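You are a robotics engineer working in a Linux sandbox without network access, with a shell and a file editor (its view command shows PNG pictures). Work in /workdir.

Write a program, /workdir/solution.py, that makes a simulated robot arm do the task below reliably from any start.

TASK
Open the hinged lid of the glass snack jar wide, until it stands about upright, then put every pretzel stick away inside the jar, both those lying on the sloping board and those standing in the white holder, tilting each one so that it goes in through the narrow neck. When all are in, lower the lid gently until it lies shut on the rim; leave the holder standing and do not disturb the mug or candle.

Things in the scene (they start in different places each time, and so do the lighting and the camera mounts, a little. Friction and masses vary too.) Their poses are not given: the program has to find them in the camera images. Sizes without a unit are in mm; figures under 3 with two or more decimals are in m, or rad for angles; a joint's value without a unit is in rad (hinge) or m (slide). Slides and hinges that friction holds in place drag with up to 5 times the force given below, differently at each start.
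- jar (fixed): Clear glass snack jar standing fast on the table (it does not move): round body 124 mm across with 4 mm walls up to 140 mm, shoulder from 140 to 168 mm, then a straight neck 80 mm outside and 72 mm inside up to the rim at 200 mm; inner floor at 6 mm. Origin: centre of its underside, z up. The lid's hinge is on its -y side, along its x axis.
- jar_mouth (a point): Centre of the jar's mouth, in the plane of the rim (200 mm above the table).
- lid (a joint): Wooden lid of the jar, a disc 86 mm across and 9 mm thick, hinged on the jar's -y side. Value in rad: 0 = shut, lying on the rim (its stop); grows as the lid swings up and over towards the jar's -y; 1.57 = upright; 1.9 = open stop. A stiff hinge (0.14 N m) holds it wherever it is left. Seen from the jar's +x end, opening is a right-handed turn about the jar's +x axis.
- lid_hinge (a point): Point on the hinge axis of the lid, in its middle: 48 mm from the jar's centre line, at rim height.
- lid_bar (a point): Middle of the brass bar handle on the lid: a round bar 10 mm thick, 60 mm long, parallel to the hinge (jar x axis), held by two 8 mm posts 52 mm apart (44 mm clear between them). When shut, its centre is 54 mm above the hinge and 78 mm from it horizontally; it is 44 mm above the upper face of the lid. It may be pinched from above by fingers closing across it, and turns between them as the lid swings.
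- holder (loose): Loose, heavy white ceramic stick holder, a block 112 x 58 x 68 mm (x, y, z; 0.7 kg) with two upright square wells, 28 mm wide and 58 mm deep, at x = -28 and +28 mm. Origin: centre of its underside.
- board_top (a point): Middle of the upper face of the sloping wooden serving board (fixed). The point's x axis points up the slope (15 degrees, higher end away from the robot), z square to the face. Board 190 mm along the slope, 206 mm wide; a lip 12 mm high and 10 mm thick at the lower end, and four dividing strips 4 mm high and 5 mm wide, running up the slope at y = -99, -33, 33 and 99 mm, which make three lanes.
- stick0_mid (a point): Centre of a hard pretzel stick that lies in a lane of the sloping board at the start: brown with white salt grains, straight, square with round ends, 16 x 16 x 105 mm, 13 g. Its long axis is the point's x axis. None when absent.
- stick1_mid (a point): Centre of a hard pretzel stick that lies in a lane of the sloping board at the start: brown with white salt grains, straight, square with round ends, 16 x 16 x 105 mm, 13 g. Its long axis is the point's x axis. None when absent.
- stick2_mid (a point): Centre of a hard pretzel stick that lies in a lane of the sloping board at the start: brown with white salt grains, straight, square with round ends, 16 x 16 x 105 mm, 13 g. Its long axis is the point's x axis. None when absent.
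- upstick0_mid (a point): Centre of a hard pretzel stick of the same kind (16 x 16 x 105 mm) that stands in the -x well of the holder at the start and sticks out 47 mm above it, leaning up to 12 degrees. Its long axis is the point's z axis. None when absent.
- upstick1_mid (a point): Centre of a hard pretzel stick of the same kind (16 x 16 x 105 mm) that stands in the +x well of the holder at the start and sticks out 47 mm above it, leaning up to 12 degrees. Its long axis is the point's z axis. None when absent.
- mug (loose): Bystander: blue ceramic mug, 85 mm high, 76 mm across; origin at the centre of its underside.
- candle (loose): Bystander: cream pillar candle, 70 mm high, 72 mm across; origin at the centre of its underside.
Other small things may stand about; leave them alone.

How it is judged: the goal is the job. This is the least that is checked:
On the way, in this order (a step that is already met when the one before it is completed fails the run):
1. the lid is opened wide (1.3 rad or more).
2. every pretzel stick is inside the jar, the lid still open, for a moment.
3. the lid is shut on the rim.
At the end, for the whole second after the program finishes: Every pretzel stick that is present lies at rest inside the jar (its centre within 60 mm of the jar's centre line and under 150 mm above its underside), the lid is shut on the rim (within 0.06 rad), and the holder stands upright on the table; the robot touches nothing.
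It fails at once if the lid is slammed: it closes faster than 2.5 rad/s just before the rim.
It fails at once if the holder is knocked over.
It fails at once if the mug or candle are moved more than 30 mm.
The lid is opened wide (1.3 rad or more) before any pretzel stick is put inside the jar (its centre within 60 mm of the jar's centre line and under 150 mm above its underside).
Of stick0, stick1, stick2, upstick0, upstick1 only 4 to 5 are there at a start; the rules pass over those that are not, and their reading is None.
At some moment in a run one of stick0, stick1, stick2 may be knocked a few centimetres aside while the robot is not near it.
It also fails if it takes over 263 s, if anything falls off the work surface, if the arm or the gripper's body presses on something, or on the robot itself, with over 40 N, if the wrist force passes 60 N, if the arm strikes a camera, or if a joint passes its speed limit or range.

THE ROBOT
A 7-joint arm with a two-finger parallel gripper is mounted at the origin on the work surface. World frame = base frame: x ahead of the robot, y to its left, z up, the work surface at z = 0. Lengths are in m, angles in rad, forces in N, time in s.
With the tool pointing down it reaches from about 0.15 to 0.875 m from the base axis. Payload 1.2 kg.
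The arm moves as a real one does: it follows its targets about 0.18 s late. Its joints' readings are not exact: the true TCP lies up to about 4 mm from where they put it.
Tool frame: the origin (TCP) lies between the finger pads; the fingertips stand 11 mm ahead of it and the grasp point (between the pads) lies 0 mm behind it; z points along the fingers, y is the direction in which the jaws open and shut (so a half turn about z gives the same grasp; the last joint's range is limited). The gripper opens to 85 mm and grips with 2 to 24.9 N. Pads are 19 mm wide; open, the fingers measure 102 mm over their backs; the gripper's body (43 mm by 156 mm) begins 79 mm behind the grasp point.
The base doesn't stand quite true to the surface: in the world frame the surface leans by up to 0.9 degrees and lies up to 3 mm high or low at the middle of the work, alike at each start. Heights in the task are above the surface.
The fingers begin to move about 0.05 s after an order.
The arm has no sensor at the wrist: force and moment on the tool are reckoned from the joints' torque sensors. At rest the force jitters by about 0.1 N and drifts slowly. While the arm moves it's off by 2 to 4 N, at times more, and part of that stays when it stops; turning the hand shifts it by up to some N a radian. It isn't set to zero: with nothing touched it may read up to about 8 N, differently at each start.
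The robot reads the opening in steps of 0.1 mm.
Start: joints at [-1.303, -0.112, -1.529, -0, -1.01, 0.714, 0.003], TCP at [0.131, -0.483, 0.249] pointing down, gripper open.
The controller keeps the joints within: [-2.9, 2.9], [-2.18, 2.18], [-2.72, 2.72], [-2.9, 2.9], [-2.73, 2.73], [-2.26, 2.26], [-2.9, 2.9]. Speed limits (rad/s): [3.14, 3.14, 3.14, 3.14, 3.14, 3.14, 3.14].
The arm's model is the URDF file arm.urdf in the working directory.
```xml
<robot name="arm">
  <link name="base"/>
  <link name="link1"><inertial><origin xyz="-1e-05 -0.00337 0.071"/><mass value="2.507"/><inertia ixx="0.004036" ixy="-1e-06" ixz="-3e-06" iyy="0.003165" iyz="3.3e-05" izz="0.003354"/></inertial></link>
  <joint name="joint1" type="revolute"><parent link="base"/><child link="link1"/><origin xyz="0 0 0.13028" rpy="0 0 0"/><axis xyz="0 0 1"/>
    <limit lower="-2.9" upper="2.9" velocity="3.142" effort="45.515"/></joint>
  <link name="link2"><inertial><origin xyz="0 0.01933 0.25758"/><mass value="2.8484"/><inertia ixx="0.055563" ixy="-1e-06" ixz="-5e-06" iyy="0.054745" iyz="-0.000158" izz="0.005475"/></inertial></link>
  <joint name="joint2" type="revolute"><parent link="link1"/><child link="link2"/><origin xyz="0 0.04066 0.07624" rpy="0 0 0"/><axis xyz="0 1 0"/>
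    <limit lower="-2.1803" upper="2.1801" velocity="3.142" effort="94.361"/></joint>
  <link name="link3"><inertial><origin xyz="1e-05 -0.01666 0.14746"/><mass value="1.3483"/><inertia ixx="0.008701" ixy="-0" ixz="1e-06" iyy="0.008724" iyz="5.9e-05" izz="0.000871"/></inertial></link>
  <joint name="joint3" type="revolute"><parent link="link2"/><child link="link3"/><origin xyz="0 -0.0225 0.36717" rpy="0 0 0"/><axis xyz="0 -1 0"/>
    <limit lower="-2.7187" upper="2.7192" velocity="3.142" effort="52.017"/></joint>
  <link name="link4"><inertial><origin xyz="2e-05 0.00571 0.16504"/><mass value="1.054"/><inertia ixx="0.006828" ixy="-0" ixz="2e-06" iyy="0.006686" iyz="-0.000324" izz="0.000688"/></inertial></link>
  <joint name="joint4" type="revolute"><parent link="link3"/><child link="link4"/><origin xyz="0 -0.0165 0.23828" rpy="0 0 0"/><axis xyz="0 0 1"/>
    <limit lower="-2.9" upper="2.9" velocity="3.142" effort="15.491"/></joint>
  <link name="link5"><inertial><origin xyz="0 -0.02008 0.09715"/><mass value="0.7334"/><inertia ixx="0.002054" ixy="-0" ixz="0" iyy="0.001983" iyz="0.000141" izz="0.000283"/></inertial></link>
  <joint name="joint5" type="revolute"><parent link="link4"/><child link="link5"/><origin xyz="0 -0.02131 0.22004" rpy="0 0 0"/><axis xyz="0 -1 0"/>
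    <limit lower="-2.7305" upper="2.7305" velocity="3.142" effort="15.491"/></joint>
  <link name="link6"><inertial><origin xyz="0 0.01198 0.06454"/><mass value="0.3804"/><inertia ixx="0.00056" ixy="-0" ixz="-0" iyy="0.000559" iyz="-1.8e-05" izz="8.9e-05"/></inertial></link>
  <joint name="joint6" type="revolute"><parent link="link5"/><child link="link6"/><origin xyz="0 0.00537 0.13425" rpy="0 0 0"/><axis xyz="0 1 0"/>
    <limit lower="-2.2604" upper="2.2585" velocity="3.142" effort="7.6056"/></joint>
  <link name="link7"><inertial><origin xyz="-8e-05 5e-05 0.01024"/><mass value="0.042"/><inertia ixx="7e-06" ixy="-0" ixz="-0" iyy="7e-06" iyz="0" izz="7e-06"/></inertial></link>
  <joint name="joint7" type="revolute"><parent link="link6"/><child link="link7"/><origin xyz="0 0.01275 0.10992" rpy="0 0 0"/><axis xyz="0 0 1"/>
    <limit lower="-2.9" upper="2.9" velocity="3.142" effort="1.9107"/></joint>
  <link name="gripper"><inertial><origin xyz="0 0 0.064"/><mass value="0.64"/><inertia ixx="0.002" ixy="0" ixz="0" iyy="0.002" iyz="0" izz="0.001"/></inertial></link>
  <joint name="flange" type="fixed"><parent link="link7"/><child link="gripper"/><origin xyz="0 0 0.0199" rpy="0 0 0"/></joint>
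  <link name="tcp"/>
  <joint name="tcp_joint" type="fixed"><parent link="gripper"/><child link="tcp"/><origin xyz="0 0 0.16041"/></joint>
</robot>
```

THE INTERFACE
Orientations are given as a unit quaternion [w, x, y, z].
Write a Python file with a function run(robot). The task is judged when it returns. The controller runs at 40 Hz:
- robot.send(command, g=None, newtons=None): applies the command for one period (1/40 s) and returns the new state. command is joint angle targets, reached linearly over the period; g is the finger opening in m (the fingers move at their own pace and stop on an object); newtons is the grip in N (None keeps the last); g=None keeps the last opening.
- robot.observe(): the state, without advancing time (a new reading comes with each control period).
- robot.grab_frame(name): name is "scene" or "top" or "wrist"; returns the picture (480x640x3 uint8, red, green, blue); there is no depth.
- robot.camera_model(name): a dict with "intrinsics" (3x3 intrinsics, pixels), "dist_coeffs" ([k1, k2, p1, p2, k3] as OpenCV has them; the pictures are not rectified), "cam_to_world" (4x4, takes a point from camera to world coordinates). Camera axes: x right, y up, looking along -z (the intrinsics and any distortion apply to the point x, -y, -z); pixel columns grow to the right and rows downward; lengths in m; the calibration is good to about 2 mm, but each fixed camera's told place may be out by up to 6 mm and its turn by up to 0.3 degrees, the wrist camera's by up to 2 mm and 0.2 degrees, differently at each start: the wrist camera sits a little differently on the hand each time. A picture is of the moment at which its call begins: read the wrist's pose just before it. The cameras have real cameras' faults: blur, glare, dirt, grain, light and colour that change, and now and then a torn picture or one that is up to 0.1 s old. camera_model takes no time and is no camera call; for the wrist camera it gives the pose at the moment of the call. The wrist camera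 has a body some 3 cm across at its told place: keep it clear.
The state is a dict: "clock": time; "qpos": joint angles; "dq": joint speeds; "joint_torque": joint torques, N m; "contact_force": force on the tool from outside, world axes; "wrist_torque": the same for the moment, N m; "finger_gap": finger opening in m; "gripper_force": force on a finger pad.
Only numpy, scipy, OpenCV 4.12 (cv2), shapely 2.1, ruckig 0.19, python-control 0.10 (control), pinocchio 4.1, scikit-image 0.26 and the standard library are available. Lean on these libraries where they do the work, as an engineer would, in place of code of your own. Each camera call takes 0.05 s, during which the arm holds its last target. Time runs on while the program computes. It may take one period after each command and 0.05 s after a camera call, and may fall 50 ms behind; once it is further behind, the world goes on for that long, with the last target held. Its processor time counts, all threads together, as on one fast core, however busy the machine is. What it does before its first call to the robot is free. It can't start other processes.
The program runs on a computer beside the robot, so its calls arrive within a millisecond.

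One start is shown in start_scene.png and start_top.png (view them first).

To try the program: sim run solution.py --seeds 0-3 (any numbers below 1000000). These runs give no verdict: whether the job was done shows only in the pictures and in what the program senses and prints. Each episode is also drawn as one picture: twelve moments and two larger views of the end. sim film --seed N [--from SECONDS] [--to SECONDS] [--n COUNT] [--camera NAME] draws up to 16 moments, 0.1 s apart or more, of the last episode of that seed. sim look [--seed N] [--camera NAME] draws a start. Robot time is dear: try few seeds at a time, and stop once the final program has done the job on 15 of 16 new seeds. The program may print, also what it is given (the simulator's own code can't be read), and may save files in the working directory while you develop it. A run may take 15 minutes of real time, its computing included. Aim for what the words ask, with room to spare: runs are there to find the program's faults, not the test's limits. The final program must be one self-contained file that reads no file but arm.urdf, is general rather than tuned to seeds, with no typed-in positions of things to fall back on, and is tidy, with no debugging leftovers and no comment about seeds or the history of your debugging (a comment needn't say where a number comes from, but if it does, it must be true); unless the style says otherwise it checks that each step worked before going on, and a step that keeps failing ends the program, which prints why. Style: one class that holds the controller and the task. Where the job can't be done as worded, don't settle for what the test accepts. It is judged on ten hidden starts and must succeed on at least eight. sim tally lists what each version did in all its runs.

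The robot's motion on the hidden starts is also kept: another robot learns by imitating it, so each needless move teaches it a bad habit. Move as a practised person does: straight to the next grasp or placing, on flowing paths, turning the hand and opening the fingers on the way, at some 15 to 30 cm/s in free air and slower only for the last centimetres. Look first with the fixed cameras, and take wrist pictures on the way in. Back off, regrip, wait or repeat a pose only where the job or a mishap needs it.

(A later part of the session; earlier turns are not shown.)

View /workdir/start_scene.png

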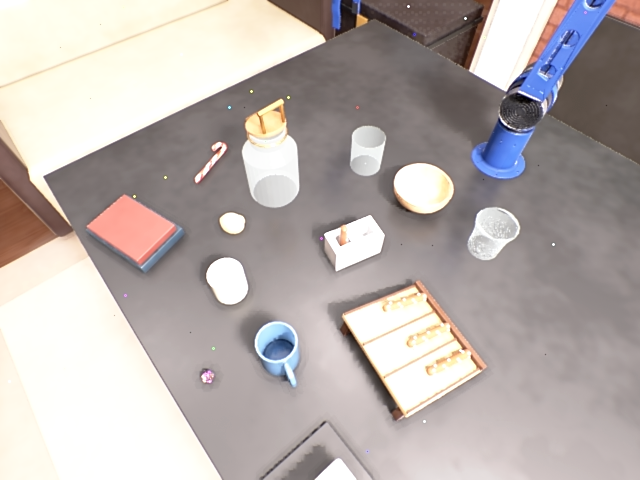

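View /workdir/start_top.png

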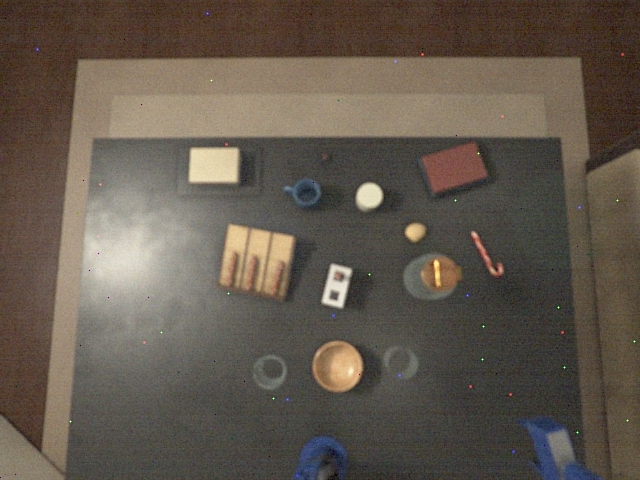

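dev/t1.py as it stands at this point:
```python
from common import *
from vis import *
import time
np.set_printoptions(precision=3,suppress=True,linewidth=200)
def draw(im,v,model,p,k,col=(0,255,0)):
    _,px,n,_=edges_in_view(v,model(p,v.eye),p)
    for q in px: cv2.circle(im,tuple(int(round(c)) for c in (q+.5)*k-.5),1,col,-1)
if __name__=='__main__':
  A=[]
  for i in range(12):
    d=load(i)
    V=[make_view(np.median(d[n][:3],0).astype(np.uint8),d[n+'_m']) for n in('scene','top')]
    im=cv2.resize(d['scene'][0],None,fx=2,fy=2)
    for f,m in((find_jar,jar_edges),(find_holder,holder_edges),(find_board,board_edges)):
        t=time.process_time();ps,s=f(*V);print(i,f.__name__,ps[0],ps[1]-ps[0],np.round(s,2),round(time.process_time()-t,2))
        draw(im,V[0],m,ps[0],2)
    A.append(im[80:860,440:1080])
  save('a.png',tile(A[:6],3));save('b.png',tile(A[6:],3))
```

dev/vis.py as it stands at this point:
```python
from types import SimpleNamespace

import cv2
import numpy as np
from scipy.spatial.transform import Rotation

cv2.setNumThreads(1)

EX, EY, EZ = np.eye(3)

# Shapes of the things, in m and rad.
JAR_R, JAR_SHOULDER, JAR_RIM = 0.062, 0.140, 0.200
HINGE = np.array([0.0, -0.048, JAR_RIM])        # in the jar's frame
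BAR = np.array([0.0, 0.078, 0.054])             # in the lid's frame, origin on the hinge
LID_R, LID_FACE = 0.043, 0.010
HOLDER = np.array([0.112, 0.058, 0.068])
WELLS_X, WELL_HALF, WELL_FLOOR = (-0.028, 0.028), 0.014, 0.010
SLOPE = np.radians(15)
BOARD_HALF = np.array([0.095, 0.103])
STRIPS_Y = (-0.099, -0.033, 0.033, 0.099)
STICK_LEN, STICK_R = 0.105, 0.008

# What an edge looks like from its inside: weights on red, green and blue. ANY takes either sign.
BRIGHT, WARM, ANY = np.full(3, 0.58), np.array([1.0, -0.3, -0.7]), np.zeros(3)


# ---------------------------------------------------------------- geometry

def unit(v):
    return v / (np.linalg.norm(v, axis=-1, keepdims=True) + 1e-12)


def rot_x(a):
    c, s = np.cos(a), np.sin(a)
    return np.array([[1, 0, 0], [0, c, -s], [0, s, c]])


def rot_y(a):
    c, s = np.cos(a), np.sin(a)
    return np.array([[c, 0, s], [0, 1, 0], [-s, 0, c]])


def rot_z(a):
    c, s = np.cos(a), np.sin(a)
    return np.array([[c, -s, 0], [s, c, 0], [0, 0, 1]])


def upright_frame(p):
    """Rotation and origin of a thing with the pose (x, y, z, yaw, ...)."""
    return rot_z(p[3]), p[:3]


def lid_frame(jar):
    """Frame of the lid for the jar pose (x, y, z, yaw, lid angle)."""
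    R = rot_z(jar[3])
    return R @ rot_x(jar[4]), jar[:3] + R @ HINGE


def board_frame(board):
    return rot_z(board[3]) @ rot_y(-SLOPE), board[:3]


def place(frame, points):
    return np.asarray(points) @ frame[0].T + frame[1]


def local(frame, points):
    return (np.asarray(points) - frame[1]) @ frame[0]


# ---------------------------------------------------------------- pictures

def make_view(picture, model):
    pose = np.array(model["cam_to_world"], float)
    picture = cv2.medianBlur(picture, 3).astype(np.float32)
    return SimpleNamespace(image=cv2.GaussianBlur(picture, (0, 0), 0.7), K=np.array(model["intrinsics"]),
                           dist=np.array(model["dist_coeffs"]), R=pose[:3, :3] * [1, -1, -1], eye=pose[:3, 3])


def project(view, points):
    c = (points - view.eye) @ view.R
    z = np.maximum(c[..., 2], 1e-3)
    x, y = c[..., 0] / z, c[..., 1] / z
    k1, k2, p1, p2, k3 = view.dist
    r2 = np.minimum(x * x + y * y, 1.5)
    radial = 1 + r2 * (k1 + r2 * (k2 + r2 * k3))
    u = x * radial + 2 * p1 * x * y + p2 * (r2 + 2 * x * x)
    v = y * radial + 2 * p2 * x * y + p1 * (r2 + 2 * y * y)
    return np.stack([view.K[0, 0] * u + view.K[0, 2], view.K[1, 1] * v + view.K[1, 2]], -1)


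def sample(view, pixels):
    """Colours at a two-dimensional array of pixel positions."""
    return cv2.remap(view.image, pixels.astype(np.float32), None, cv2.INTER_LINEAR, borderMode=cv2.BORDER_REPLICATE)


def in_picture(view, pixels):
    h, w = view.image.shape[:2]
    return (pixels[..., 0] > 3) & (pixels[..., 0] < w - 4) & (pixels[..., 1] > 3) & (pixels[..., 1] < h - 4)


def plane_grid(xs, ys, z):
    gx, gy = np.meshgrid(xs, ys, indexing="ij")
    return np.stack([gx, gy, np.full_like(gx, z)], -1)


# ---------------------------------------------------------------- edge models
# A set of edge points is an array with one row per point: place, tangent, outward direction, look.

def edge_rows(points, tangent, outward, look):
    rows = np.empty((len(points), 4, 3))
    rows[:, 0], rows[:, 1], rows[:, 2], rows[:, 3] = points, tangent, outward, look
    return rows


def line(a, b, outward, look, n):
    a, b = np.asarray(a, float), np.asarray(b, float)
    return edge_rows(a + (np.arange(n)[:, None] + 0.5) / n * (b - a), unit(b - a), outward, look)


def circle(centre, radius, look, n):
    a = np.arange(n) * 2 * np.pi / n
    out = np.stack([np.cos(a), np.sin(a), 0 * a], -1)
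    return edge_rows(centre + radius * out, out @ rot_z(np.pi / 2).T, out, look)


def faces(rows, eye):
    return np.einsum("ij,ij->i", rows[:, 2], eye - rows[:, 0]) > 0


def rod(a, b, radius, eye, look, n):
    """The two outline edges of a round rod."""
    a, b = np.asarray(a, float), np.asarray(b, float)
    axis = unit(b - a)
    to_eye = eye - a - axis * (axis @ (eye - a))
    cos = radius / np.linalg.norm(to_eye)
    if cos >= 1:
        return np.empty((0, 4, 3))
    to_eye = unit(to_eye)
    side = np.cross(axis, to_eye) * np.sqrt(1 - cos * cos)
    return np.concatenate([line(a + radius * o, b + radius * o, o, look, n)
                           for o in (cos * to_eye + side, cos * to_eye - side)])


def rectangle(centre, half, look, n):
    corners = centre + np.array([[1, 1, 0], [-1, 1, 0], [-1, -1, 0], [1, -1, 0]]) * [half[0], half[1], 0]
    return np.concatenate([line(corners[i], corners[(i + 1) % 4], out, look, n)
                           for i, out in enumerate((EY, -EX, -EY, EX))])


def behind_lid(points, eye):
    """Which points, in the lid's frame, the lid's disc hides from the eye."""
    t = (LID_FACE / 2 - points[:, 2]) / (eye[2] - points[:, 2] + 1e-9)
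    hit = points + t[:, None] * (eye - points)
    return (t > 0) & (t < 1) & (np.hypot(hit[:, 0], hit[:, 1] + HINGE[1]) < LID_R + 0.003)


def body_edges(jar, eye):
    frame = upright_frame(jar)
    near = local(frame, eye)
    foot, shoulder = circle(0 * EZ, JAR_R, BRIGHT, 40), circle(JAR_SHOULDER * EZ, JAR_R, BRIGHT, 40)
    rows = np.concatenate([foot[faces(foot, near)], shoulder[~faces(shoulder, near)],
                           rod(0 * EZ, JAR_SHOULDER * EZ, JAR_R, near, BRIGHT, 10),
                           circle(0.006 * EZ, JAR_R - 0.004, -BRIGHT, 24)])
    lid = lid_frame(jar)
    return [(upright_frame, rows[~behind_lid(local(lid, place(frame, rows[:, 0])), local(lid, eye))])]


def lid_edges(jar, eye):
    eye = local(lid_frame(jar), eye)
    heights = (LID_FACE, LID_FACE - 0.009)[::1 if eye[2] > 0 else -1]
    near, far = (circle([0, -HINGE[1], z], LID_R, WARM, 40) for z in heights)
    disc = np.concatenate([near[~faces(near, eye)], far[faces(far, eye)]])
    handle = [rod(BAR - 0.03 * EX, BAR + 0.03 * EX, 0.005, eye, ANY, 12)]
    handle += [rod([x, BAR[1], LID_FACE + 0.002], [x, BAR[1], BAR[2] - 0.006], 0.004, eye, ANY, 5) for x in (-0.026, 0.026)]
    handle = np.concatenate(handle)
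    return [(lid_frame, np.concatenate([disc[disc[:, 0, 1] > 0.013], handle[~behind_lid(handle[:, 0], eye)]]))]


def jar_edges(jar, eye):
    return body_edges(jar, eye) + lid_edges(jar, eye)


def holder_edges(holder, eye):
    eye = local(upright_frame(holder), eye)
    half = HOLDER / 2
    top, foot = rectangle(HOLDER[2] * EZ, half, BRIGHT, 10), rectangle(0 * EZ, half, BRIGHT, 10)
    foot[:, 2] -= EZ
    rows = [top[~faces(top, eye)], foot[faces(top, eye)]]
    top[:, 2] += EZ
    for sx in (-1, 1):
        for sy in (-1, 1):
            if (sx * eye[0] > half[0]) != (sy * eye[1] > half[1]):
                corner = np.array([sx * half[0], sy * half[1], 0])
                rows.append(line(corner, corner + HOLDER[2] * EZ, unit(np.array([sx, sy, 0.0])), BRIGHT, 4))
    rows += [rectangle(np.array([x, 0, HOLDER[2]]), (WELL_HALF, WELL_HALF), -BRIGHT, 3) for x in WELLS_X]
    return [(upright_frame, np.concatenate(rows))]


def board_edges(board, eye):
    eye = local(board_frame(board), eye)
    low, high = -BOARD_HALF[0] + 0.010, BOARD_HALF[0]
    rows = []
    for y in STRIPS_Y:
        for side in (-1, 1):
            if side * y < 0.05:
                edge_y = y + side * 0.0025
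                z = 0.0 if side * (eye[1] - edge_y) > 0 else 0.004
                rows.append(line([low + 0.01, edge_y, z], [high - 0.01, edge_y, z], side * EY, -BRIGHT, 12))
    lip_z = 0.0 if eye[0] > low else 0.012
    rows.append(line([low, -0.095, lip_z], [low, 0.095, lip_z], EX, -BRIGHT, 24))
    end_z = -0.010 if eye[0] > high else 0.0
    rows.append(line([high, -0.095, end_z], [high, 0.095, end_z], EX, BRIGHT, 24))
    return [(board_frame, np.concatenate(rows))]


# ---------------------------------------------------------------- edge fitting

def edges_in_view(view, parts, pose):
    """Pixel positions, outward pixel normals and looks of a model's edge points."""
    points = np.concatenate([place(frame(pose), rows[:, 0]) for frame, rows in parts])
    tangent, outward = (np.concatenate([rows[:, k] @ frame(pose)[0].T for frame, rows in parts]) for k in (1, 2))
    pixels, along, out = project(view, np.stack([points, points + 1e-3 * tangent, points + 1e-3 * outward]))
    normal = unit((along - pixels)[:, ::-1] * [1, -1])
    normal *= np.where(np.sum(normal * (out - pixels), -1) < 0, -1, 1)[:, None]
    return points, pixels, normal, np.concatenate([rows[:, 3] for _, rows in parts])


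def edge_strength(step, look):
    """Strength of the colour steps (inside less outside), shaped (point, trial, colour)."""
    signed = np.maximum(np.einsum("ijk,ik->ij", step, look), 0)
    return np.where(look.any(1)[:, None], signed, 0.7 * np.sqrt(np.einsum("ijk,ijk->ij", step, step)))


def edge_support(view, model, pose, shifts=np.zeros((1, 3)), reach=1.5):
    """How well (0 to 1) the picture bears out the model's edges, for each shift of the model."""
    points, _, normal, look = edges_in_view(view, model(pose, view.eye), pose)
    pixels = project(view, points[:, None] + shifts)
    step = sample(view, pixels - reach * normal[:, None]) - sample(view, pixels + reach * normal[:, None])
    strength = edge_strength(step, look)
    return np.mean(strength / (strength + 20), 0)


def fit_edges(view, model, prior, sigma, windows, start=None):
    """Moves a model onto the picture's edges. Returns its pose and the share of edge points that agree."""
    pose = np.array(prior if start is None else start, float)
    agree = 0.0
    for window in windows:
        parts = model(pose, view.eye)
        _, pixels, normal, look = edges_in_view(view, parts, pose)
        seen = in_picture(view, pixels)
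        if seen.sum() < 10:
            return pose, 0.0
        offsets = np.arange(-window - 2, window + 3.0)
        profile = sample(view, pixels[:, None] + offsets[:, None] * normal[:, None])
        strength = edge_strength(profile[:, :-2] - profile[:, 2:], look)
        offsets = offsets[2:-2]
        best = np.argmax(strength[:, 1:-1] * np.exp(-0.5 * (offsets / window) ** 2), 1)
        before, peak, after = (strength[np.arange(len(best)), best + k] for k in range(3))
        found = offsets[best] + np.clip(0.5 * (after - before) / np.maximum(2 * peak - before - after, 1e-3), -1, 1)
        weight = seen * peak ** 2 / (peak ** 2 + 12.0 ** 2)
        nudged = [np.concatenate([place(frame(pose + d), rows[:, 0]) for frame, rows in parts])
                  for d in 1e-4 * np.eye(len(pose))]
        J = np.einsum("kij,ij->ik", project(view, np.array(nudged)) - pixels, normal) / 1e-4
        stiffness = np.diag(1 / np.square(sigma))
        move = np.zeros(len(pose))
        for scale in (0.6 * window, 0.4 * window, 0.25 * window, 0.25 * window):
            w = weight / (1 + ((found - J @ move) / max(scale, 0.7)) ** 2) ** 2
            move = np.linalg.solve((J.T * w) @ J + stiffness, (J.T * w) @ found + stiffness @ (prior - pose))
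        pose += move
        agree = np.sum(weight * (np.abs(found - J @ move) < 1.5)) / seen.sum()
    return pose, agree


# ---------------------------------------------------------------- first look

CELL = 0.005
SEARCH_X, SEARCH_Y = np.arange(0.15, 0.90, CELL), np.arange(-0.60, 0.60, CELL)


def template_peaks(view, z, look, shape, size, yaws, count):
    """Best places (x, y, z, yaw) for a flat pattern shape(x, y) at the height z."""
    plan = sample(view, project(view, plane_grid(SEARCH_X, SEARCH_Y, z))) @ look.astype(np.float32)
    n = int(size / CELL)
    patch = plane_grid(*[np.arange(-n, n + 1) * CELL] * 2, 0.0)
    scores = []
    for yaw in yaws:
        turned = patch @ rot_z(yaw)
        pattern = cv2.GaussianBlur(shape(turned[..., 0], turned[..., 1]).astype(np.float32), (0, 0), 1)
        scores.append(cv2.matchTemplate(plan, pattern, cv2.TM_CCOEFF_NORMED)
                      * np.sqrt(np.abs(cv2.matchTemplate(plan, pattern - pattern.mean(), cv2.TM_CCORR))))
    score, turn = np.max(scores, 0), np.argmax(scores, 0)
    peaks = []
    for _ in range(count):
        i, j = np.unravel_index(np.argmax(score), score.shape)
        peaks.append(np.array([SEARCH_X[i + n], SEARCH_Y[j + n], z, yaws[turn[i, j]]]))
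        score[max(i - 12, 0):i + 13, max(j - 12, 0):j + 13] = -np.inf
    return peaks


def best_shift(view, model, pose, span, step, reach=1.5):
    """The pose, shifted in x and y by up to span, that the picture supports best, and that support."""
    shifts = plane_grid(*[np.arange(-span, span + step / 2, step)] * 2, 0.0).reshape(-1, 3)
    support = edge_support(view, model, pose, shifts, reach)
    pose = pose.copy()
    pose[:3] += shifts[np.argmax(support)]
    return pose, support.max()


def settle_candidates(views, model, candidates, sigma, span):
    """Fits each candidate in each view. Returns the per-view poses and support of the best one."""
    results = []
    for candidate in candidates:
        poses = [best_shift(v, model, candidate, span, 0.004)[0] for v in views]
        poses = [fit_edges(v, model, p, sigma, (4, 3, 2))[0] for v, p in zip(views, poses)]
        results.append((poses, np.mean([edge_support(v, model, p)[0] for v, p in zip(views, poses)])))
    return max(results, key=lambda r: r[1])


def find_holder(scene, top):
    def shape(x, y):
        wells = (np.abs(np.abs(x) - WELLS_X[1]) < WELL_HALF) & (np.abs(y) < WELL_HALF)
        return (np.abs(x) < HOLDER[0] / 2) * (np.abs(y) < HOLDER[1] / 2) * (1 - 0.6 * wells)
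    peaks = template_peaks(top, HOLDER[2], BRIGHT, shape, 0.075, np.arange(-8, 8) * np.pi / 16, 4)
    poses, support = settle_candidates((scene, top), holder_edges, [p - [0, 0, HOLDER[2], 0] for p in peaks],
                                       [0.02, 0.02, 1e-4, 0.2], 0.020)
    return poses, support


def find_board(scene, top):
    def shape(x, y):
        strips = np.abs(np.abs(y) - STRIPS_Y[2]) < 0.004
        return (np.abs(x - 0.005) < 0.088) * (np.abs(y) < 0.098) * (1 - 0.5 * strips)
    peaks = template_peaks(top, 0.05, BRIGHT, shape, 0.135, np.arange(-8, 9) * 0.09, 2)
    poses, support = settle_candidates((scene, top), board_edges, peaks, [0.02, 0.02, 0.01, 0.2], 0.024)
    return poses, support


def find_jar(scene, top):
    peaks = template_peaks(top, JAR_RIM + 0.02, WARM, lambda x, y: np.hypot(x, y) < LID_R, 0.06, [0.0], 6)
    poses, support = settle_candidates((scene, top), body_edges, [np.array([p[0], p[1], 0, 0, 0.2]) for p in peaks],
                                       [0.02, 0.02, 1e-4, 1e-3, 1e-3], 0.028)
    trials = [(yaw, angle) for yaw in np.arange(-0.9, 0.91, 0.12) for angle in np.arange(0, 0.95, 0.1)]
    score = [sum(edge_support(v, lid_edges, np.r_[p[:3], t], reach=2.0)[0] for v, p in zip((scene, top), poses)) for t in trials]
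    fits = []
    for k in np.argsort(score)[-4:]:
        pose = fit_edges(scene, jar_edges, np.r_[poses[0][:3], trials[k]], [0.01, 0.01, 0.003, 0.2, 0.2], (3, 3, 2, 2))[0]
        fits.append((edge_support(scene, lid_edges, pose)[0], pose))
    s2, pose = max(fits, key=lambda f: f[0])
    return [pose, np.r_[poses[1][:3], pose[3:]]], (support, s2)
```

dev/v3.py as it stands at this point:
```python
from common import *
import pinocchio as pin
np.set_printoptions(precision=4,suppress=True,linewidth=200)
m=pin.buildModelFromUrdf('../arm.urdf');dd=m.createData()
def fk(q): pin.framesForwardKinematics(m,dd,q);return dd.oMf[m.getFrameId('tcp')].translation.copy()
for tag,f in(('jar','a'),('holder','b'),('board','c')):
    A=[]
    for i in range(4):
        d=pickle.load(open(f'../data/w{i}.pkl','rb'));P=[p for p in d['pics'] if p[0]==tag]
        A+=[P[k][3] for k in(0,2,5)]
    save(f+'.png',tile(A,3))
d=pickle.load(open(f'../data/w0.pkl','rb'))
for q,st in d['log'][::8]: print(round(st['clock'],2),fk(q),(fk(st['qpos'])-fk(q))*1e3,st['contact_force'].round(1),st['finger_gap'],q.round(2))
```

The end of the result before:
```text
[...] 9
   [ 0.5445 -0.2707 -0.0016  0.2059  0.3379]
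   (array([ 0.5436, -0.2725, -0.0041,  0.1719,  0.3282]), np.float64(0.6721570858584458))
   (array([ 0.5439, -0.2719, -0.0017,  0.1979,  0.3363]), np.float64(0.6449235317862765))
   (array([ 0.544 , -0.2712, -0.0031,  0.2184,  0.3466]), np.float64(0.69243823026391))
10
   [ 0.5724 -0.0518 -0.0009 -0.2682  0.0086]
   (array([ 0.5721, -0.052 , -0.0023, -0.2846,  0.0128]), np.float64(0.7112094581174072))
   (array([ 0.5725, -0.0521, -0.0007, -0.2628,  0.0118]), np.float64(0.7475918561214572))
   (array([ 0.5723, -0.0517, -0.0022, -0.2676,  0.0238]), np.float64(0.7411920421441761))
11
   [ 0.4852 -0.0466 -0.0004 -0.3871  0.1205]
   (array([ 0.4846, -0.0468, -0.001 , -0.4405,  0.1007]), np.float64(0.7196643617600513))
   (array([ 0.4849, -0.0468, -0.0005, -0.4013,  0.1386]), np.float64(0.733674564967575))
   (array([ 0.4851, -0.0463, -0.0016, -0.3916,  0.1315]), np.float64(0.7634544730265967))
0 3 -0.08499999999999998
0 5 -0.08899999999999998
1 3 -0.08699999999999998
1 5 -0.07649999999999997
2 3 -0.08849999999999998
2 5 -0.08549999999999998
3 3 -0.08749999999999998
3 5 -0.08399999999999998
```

```bash
cd /workdir/dev; python - <<'E'
s=open('vis.py').read()
s=s.replace("BRIGHT, WARM, ANY = np.full(3, 0.58), np.array([1.0, -0.3, -0.7]), np.zeros(3)",
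"BRIGHT, WARM, ANY = np.full(3, 0.58), np.array([1.0, -0.3, -0.7]), np.zeros(3)\nBRASS, CRUST = np.array([-0.8, 1.8, -1.0]), np.array([1.0, -1.0, 0.0])")
s=s.replace("def make_view(picture, model):\n","def make_view(picture, model, reach=1):\n")
s=s.replace("R=pose[:3, :3] * [1, -1, -1], eye=pose[:3, 3])","R=pose[:3, :3] * [1, -1, -1], eye=pose[:3, 3], reach=reach)")
s=s.replace("offsets = np.arange(-window - 2, window + 3.0)","reach = view.reach\n        offsets = np.arange(-window - 1 - reach, window + 2.0 + reach)")
s=s.replace("profile[:, :-2] - profile[:, 2:]","profile[:, :-2 * reach] - profile[:, 2 * reach:]").replace("offsets = offsets[2:-2]","offsets = offsets[reach + 1:-reach - 1]")
s=s.replace("max(scale, 0.7)","max(scale, 0.8 * reach)").replace("< 1.5)) / seen","< 1.0 + 0.5 * reach)) / seen")
s=s.replace("""    handle = [rod(BAR - 0.03 * EX, BAR + 0.03 * EX, 0.005, eye, ANY, 12)]
""","""    look = BRASS if np.linalg.norm(eye) < 0.45 else ANY     # from afar the handle is too thin to show its colour
    handle = [rod(BAR - 0.03 * EX, BAR + 0.03 * EX, 0.005, eye, look, 14)]
""").replace("0.004, eye, ANY, 5)","0.004, eye, look, 4)")
s=s.replace("low, high = -BOARD_HALF[0] + 0.010, BOARD_HALF[0]","low, high = LIP_X, BOARD_HALF[0]").replace("STRIPS_Y = (","LIP_X = -0.087\nSTRIPS_Y = (")
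s+='''

# ---------------------------------------------------------------- sticks

def stick_edges(a, b, eye, both_ends):
    """Outline of a stick between the centres a and b of its round ends."""
    rows = [rod(a, b, STICK_R, eye, CRUST, 14 if both_ends else 5)]
    for end, other in ((b, a), (a, b))[:1 + both_ends]:
        ray = unit(end - eye)
        side = unit(np.cross(ray, end - other))
        ahead = np.cross(side, ray)
        angle = np.linspace(-1.4, 1.4, 9)[:, None]
        out = np.cos(angle) * ahead + np.sin(angle) * side
        rows.append(edge_rows(end + STICK_R * out, np.cross(ray, out), out, CRUST))
    return np.concatenate(rows)


def lying_frame(board, stick):
    """Frame of the stick that lies at (x, y, yaw) on the board."""
    frame = board_frame(board)
    return frame[0] @ rot_z(stick[2]), place(frame, [stick[0], stick[1], STICK_R])


def find_lying(views, boards):
    """Poses (x, y, yaw) on the board of the sticks that lie on it, with how clearly each shows."""
    cell, n = 0.0025, 25
    xs, ys = np.arange(-60, 61) * cell, np.arange(-70, 71) * cell
    grid = plane_grid(xs, ys, STICK_R)
    crust = np.zeros(grid.shape[:2], np.float32)
    for view, board in zip(views, boards):
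        frame = board_frame(board)
        pixels = project(view, place(frame, grid))
        eye = local(frame, view.eye)
        ground = eye + (grid - eye) * eye[2] / (eye[2] - STICK_R)
        on_board = in_picture(view, pixels) & (ground[..., 0] > LIP_X + 0.004) & (ground[..., 0] < BOARD_HALF[0])
        plan = cv2.morphologyEx(sample(view, pixels) @ CRUST.astype(np.float32), cv2.MORPH_CLOSE, np.ones((4, 2)))
        # Without sticks the board looks the same all the way up the slope, strips and their shadows included.
        ranked = np.sort(np.where(on_board, plan, 255), axis=0)
        bare = ranked[on_board.sum(0) // 6, np.arange(len(ys))]
        crust += np.where(on_board, np.maximum(plan - bare, 0), 0) / len(views)
    patch = plane_grid(*[np.arange(-n, n + 1) * cell] * 2, 0.0)
    yaws = np.arange(-15, 15) * np.pi / 30
    patterns = []
    for yaw in yaws:
        turned = patch @ rot_z(yaw)
        distance = np.hypot(np.maximum(np.abs(turned[..., 0]) - (STICK_LEN / 2 - STICK_R), 0), turned[..., 1])
        core, rim = np.clip((STICK_R - distance) / cell, 0, 1), np.clip((0.004 - np.abs(distance - 0.014)) / cell, 0, 1)
        patterns.append((core / core.sum() - 0.6 * rim / rim.sum()).astype(np.float32))
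    score = np.array([cv2.matchTemplate(crust, pattern, cv2.TM_CCORR) for pattern in patterns])
    sticks, clear = [], []
    for _ in range(3):
        for _ in range(40):
            k, i, j = np.unravel_index(np.argmax(score), score.shape)
            value = np.sum(crust[i:i + 2 * n + 1, j:j + 2 * n + 1] * patterns[k])
            if value > 0.95 * score[k, i, j]:
                break
            score[k] = cv2.matchTemplate(crust, patterns[k], cv2.TM_CCORR)
        sticks.append(np.array([xs[i + n], ys[j + n], yaws[k]]))
        clear.append(value)
        turned = (grid - [xs[i + n], ys[j + n], 0]) @ rot_z(yaws[k])
        crust[(np.abs(turned[..., 0]) < STICK_LEN / 2 + 0.012) & (np.abs(turned[..., 1]) < STICK_R + 0.003)] = 0
    return sticks, clear


def refine_lying(view, board, stick):
    def frame(pose):
        return lying_frame(board, pose)

    def model(pose, eye):
        half = (STICK_LEN / 2 - STICK_R) * EX
        return [(frame, stick_edges(-half, half, local(frame(pose), eye), True))]
    return fit_edges(view, model, stick, [0.004, 0.004, 0.08], (8, 5, 4))[0]


def standing_frame(holder, well, offset):
    """Frame at the upper end of the stick in a well, z along it. The end lies offset (x, y) from the well's axis."""
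    top = np.array([WELLS_X[well] + offset[0], offset[1], WELL_FLOOR + STICK_LEN - STICK_R])
    axis = unit(top - [WELLS_X[well], 0, (WELL_FLOOR + HOLDER[2]) / 2])
    frame = upright_frame(holder)
    return frame[0] @ rot_y(np.arcsin(axis[0])) @ rot_x(-np.arcsin(axis[1])), place(frame, top)


def find_standing(view, holder, well):
    """Offset of the stick in a well, and how clearly its crust shows against the holder."""
    def frame(offset):
        return standing_frame(holder, well, offset)

    def model(offset, eye):
        return [(frame, stick_edges(-0.030 * EZ, 0 * EZ, local(frame(offset), eye), False))]
    offsets = plane_grid(*[np.arange(-8, 9) * 0.002] * 2, 0.0).reshape(-1, 3)
    support = edge_support(view, model, np.zeros(2), offsets @ rot_z(holder[3]).T, 1.5 * view.reach)
    start = offsets[np.argmax(support), :2]
    offset = fit_edges(view, model, start, [0.004, 0.004], (4, 3))[0]
    shaft = place(frame(offset), np.linspace(-0.025, 0, 10)[:, None] * EZ)
    white = place(upright_frame(holder), rectangle(HOLDER[2] * EZ, HOLDER / 2 - 0.005, ANY, 4)[:, 0])
    shaft, white = (np.median(sample(view, project(view, p)[None]) @ CRUST) for p in (shaft, white))
    return offset, shaft - white
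'''
open('vis.py','w').write(s)
E
cat > t5.py <<'E'
from t1 import *
for i in range(12):
    d=load(i)
    V=[make_view(np.median(d[n][:3],0).astype(np.uint8),d[n+'_m']) for n in('scene','top')]
    b=find_board(*V)[0];h=find_holder(*V)[0]
    t=time.process_time();s,c=find_lying(V,b);t=time.process_time()-t
    print(i,*s,np.round(c),np.round(find_lying(V[:1],b[:1])[1]),np.round(find_lying(V[1:],b[1:])[1]),round(t,3),'|',*[(o*1e3).round().tolist()+[round(c)] for w in(0,1) for v,hh in zip(V,h) for o,c in [find_standing(v,hh,w)]])
A=[];B=[]
for i in range(4):
    d=pickle.load(open(f'../data/w{i}.pkl','rb'))
    for k,(tag,st,m,im) in enumerate(d['pics']):
        v=make_view(im,m,2);im=im.copy();t=time.process_time()
        model={'board':board_edges,'holder':holder_edges,'jar':jar_edges}[tag]
        p=best_shift(v,model,d[tag],.015,.0025,3)[0]
        p,a=fit_edges(v,model,d[tag],[.01,.01,.01,.1,.2][:len(p)],(12,8,5,4,3),p)
        if tag=='jar': print(i,k,p,place(lid_frame(p),BAR),round(a,2))
        if tag=='board':
            s,c=find_lying([v],[p]);s=[refine_lying(v,p,x) for x in s];print(i,k,p,*sorted(s,key=lambda x:x[1]),np.round(c),round(time.process_time()-t,3))
            for x,cc in zip(s,c):
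                f=lying_frame(p,x);h=.0445*EX
                if cc>10: draw(im,v,lambda q,e:[(lambda q:f,stick_edges(-h,h,local(f,e),True))],x,1)
            if k in(13,15): A.append(im[:340])
        if tag=='holder':
            r=[find_standing(v,p,w) for w in (0,1)];print(i,k,p,*[(o*1e3).round(1).tolist()+[round(c)] for o,c in r],round(time.process_time()-t,3))
            for w,(o,c) in enumerate(r):
                f=standing_frame(p,w,o);draw(im,v,lambda q,e:[(lambda q:f,stick_edges(-.03*EZ,0*EZ,local(f,e),False))],o,1)
            if k in(7,9): B.append(cv2.resize(im[100:400,240:420],None,fx=2,fy=2))
save('a.png',tile(A,2));save('b.png',tile(B,4))
E
OMP_NUM_THREADS=1 python t5.py
```

View /workdir/pics/a.png

View /workdir/pics/b.png

```text
0 [-0.028  0.072  0.   ] [-0.028 -0.062 -0.105] [-0.03  -0.08  -0.105] [22. 21. 11.] [34. 33. 11.] [22. 17.  8.] 0.023 | [-1.0, 1.0, 76] [1.0, 3.0, 42] [1.0, -0.0, 68] [2.0, 3.0, 38]
1 [-0.022  0.062 -0.105] [-0.025  0.     0.   ] [-0.025 -0.06   0.105] [30. 29. 28.] [47. 46. 44.] [13. 13. 12.] 0.034 | [1.0, 1.0, 78] [-0.0, 2.0, 40] [3.0, 2.0, 75] [1.0, 2.0, 33]
2 [-0.028  0.068  0.   ] [-0.028  0.    -0.105] [-0.025 -0.058  0.   ] [41. 39. 38.] [62. 56. 56.] [28. 27. 25.] 0.026 | [1.0, -0.0, 81] [-2.0, 1.0, 36] [-3.0, -3.0, 75] [-4.0, 1.0, 35]
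3 [ 0.007  0.068 -0.105] [ 0.018 -0.068  0.   ] [ 0.013 -0.085  0.   ] [44. 36. 22.] [68. 54. 20.] [27. 25. 21.] 0.029 | [2.0, -0.0, 80] [3.0, -1.0, 45] [1.0, -2.0, 82] [4.0, -0.0, 41]
4 [-0.028  0.075  0.   ] [-0.025 -0.005  0.   ] [-0.025 -0.068  0.   ] [33. 27. 20.] [45. 39. 37.] [30. 26. 20.] 0.035 | [1.0, -4.0, 65] [-2.0, 2.0, 40] [-2.0, 10.0, 1] [16.0, 0.0, 0]
5 [-0.028  0.075  0.   ] [-0.028 -0.058  0.   ] [-0.028  0.007  0.   ] [39. 39. 38.] [54. 54. 50.] [26. 26. 25.] 0.02 | [3.0, -2.0, 55] [-2.0, 1.0, 42] [-10.0, -16.0, 5] [-4.0, -1.0, 7]
6 [-0.028  0.005  0.   ] [-0.028  0.068 -0.105] [-0.028 -0.07   0.   ] [47. 45. 45.] [49. 48. 46.] [52. 51. 48.] 0.027 | [-1.0, -2.0, 62] [0.0, 2.0, 53] [-1.0, -0.0, 65] [-1.0, 3.0, 58]
7 [-0.028  0.072  0.105] [-0.025 -0.062 -0.105] [-0.025  0.005 -0.105] [32. 29. 27.] [36. 34. 30.] [30. 28. 26.] 0.017 | [0.0, 1.0, 71] [-0.0, 1.0, 48] [2.0, 1.0, 59] [0.0, -1.0, 45]
8 [-0.025  0.068  0.   ] [-0.025 -0.07  -0.105] [-0.03   0.085  0.   ] [23. 15.  8.] [39. 24.  7.] [21. 18. 10.] 0.032 | [8.0, 15.0, 72] [-3.0, 1.0, 32] [9.0, 16.0, 73] [-2.0, 1.0, 29]
9 [-0.028  0.07  -0.105] [-0.028 -0.003 -0.105] [-0.03  -0.02  -0.105] [42. 34. 27.] [48. 31. 23.] [38. 38. 29.] 0.019 | [1.0, 1.0, 81] [-1.0, 4.0, 49] [-0.0, 0.0, 84] [-3.0, -0.0, 48]
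10 [-0.028  0.07  -0.105] [-0.028 -0.005 -0.105] [-0.028 -0.068  0.   ] [46. 43. 43.] [52. 51. 48.] [41. 40. 37.] 0.023 | [-2.0, -2.0, 83] [-0.0, 2.0, 51] [-6.0, -6.0, 0] [-9.0, 13.0, 11]
11 [-0.025  0.065  0.   ] [-0.025  0.013  0.105] [-0.025 -0.062  0.   ] [35. 34. 34.] [51. 49. 48.] [25. 23. 22.] 0.023 | [1.0, -2.0, 83] [-2.0, 1.0, 37] [-1.0, -17.0, 5] [-16.0, 4.0, 4]
0 0 [ 0.54  -0.045  0.002 -0.369  0.164] [ 0.547 -0.026  0.268] 0.45
0 1 [ 0.54  -0.047  0.    -0.385  0.112] [ 0.548 -0.025  0.263] 0.51
0 2 [ 0.54  -0.047  0.003 -0.383  0.138] [ 0.548 -0.027  0.267] 0.53
0 3 [ 0.541 -0.046  0.005 -0.369  0.14 ] [ 0.548 -0.026  0.269] 0.51
0 4 [ 0.541 -0.047 -0.001 -0.384  0.182] [ 0.548 -0.029  0.266] 0.51
0 5 [ 0.541 -0.047  0.    -0.386  0.182] [ 0.548 -0.029  0.268] 0.5
0 6 [ 0.557 -0.265  0.005  0.235] [12.5, 0.7, 30] [2.9, 0.4, 23] 0.025
0 7 [ 0.557 -0.265  0.004  0.238] [12.1, 0.7, 24] [2.5, 0.6, 23] 0.024
0 8 [ 0.559 -0.265  0.007  0.239] [12.3, 2.2, 30] [1.8, 1.3, 23] 0.025
0 9 [ 0.559 -0.266  0.007  0.237] [12.2, 1.0, 28] [1.8, 1.3, 26] 0.025
0 10 [ 0.559 -0.266  0.004  0.241] [-0.4, 3.0, 25] [1.5, 0.9, 24] 0.027
0 11 [ 0.559 -0.266  0.005  0.246] [-0.2, 3.4, 23] [1.4, 1.0, 21] 0.03
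0 12 [0.567 0.237 0.043 0.223] [-0.023 -0.071  0.039] [-0.086 -0.002 -1.562] [-0.03   0.062  0.145] [46. 36. 13.] 0.072
0 13 [0.571 0.238 0.044 0.222] [-0.019 -0.071  0.05 ] [-0.024 -0.027  0.01 ] [-0.022  0.062  0.095] [41. 27.  5.] 0.084
0 14 [0.57  0.237 0.044 0.222] [-0.019 -0.07   0.049] [-0.033  0.059  0.097] [-0.017  0.07  -0.022] [43. 36. 14.] 0.066
0 15 [0.569 0.237 0.04  0.221] [-0.021 -0.067  0.108] [-0.03   0.059  0.121] [-0.018  0.075  0.095] [43. 38. 21.] 0.062
0 16 [0.57  0.237 0.042 0.219] [-0.021 -0.061  0.024] [-0.019  0.058  0.095] [-0.019  0.074  0.074] [41. 28. 19.] 0.058
0 17 [0.57  0.237 0.042 0.221] [-0.023 -0.066  0.197] [-0.02   0.058  0.091] [-0.018  0.073  0.095] [47. 35. 28.] 0.064
1 0 [ 0.508 -0.28  -0.005  0.391  0.257] [ 0.503 -0.267  0.267] 0.51
1 1 [ 0.508 -0.28  -0.003  0.313  0.297] [ 0.505 -0.27   0.271] 0.55
1 2 [ 0.508 -0.28   0.003  0.44   0.328] [ 0.505 -0.273  0.279] 0.52
1 3 [ 0.508 -0.281 -0.     0.369  0.326] [ 0.505 -0.273  0.276] 0.57
1 4 [ 0.508 -0.281 -0.002  0.358  0.332] [ 0.505 -0.274  0.275] 0.58
1 5 [ 0.508 -0.281 -0.002  0.353  0.333] [ 0.505 -0.274  0.275] 0.58
1 6 [ 0.528 -0.018  0.002 -0.084] [2.7, 0.5, 56] [2.4, 0.5, 49] 0.017
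1 7 [ 0.528 -0.019  0.002 -0.087] [2.6, 0.4, 59] [2.6, 0.4, 55] 0.017
1 8 [ 0.528 -0.018  0.    -0.082] [1.7, 0.3, 53] [2.6, -0.1, 56] 0.017
1 9 [ 0.528 -0.019  0.001 -0.083] [1.5, 0.1, 53] [2.7, 0.2, 48] 0.017
1 10 [ 0.528 -0.019 -0.001 -0.081] [0.4, 0.4, 54] [2.2, 0.4, 54] 0.017
1 11 [ 0.528 -0.019 -0.001 -0.08 ] [0.5, 0.4, 54] [2.1, 0.6, 53] 0.017
1 12 [ 0.5    0.238  0.043 -0.096] [-0.026 -0.062  0.086] [-0.028 -0.002  0.025] [-0.024  0.061 -0.114] [25. 24. 24.] 0.035
1 13 [ 0.499  0.238  0.043 -0.097] [-0.024 -0.062  0.088] [-0.023 -0.002  0.008] [-0.019  0.061 -0.072] [18. 17. 16.] 0.034
1 14 [ 0.497  0.238  0.042 -0.097] [-0.023 -0.062  0.091] [-0.021 -0.002  0.017] [-0.019  0.062 -0.076] [13. 12. 12.] 0.035
1 15 [ 0.497  0.237  0.042 -0.097] [-0.021 -0.062  0.097] [-0.02  -0.001  0.051] [-0.018  0.061 -0.066] [12. 11. 11.] 0.034
1 16 [ 0.497  0.237  0.043 -0.096] [-0.02  -0.061  0.098] [-0.019 -0.001  0.069] [-0.017  0.062 -0.074] [13. 11. 10.] 0.037
1 17 [ 0.497  0.237  0.042 -0.096] [-0.02  -0.061  0.09 ] [-0.018 -0.001  0.058] [-0.017  0.061 -0.057] [13. 11. 10.] 0.037
2 0 [ 0.502 -0.045  0.002 -0.333  0.054] [ 0.51  -0.019  0.26 ] 0.46
2 1 [ 0.502 -0.045 -0.    -0.33   0.069] [ 0.51  -0.02   0.259] 0.64
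2 2 [ 0.502 -0.046  0.002 -0.339  0.127] [ 0.509 -0.025  0.265] 0.67
2 3 [ 0.502 -0.045 -0.    -0.305  0.161] [ 0.508 -0.026  0.265] 0.67
2 4 [ 0.502 -0.045 -0.003 -0.268  0.165] [ 0.507 -0.026  0.264] 0.54
2 5 [ 0.502 -0.045 -0.004 -0.312  0.191] [ 0.508 -0.028  0.264] 0.61
2 6 [ 0.537 -0.272  0.002 -0.44 ] [2.3, 0.4, 56] [-0.9, -0.5, 60] 0.027
2 7 [ 0.537 -0.272  0.002 -0.44 ] [2.3, 0.3, 48] [-0.7, -0.5, 61] 0.026
2 8 [ 0.537 -0.272  0.003 -0.435] [2.7, 0.4, 52] [-0.4, -0.7, 56] 0.026
2 9 [ 0.537 -0.272  0.002 -0.439] [1.9, 0.2, 42] [-0.7, -0.8, 59] 0.027
2 10 [ 0.537 -0.272  0.001 -0.44 ] [1.1, -0.0, 29] [-1.2, -1.3, 49] 0.027
2 11 [ 0.537 -0.272  0.001 -0.441] [1.1, -0.1, 28] [-1.3, -1.2, 48] 0.02
2 12 [ 0.543  0.222  0.04  -0.033] [-0.03  -0.059 -0.032] [-0.03   0.001 -0.038] [-0.021  0.072  0.089] [40. 39. 39.] 0.051
2 13 [ 0.548  0.223  0.041 -0.036] [-0.032 -0.06  -0.061] [-0.031 -0.001 -0.055] [-0.027  0.075  0.073] [38. 38. 34.] 0.053
2 14 [ 0.545  0.222  0.04  -0.033] [-0.029 -0.059 -0.046] [-0.025  0.002 -0.038] [-0.021  0.081  0.102] [31. 28. 21.] 0.058
2 15 [ 0.545  0.222  0.04  -0.035] [-0.034 -0.06  -0.015] [-0.025  0.003  0.005] [0.05  0.055 0.142] [19. 16. 12.] 0.054
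2 16 [ 0.546  0.222  0.041 -0.036] [-0.034 -0.06  -0.024] [-0.032  0.003  0.03 ] [-0.015  0.08   0.006] [15. 12. 11.] 0.058
2 17 [ 0.546  0.222  0.041 -0.036] [-0.034 -0.06  -0.025] [-0.033  0.003  0.03 ] [-0.014  0.08   0.007] [15. 12. 11.] 0.058
3 0 [ 0.488 -0.281  0.007  0.108  0.274] [ 0.487 -0.268  0.28 ] 0.52
3 1 [ 0.488 -0.281 -0.001  0.098  0.252] [ 0.486 -0.267  0.271] 0.65
3 2 [ 0.488 -0.281  0.002  0.098  0.312] [ 0.487 -0.271  0.278] 0.66
3 3 [ 0.487 -0.281 -0.002  0.074  0.335] [ 0.487 -0.273  0.275] 0.57
3 4 [ 0.487 -0.282  0.     0.085  0.272] [ 0.486 -0.269  0.273] 0.51
3 5 [ 0.487 -0.282  0.     0.092  0.275] [ 0.486 -0.269  0.274] 0.53
3 6 [ 0.486 -0.048  0.002 -0.335] [2.0, 0.1, 53] [1.5, 0.1, 68] 0.026
3 7 [ 0.486 -0.048  0.002 -0.334] [2.0, 0.1, 48] [1.7, -0.2, 66] 0.023
3 8 [ 0.486 -0.048  0.002 -0.333] [1.7, 0.1, 44] [1.6, -0.4, 63] 0.025
3 9 [ 0.487 -0.048  0.002 -0.332] [0.9, 0.2, 45] [1.6, -0.7, 62] 0.022
3 10 [ 0.487 -0.049  0.001 -0.328] [0.2, 0.4, 35] [1.1, -0.8, 57] 0.025
3 11 [ 0.487 -0.049  0.001 -0.33 ] [0.1, 0.3, 26] [1.0, -0.5, 45] 0.021
3 12 [ 0.5    0.212  0.04  -0.033] [ 0.021 -0.066  0.076] [-0.076 -0.023 -1.561] [ 0.009  0.076 -0.133] [37. 29. 10.] 0.046
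3 13 [ 0.506  0.211  0.045 -0.035] [ 0.018 -0.063  0.094] [ 0.013  0.056 -0.033] [ 0.004  0.076 -0.132] [39. 33.  8.] 0.067
3 14 [ 0.505  0.211  0.043 -0.036] [ 0.012 -0.066  0.099] [-0.017  0.053 -0.241] [ 0.003  0.077 -0.135] [33. 22.  6.] 0.069
3 15 [ 0.503  0.211  0.038 -0.034] [ 0.012 -0.066  0.105] [-0.022  0.056 -0.256] [ 0.003  0.077 -0.144] [28. 18.  7.] 0.056
3 16 [ 0.505  0.212  0.043 -0.033] [ 0.013 -0.064  0.046] [-0.016  0.052 -0.2  ] [ 0.004  0.081 -0.059] [14. 13.  8.] 0.054
3 17 [ 0.505  0.212  0.043 -0.033] [ 0.012 -0.065  0.046] [-0.017  0.053 -0.211] [ 0.004  0.081 -0.061] [13. 12.  8.] 0.054
```

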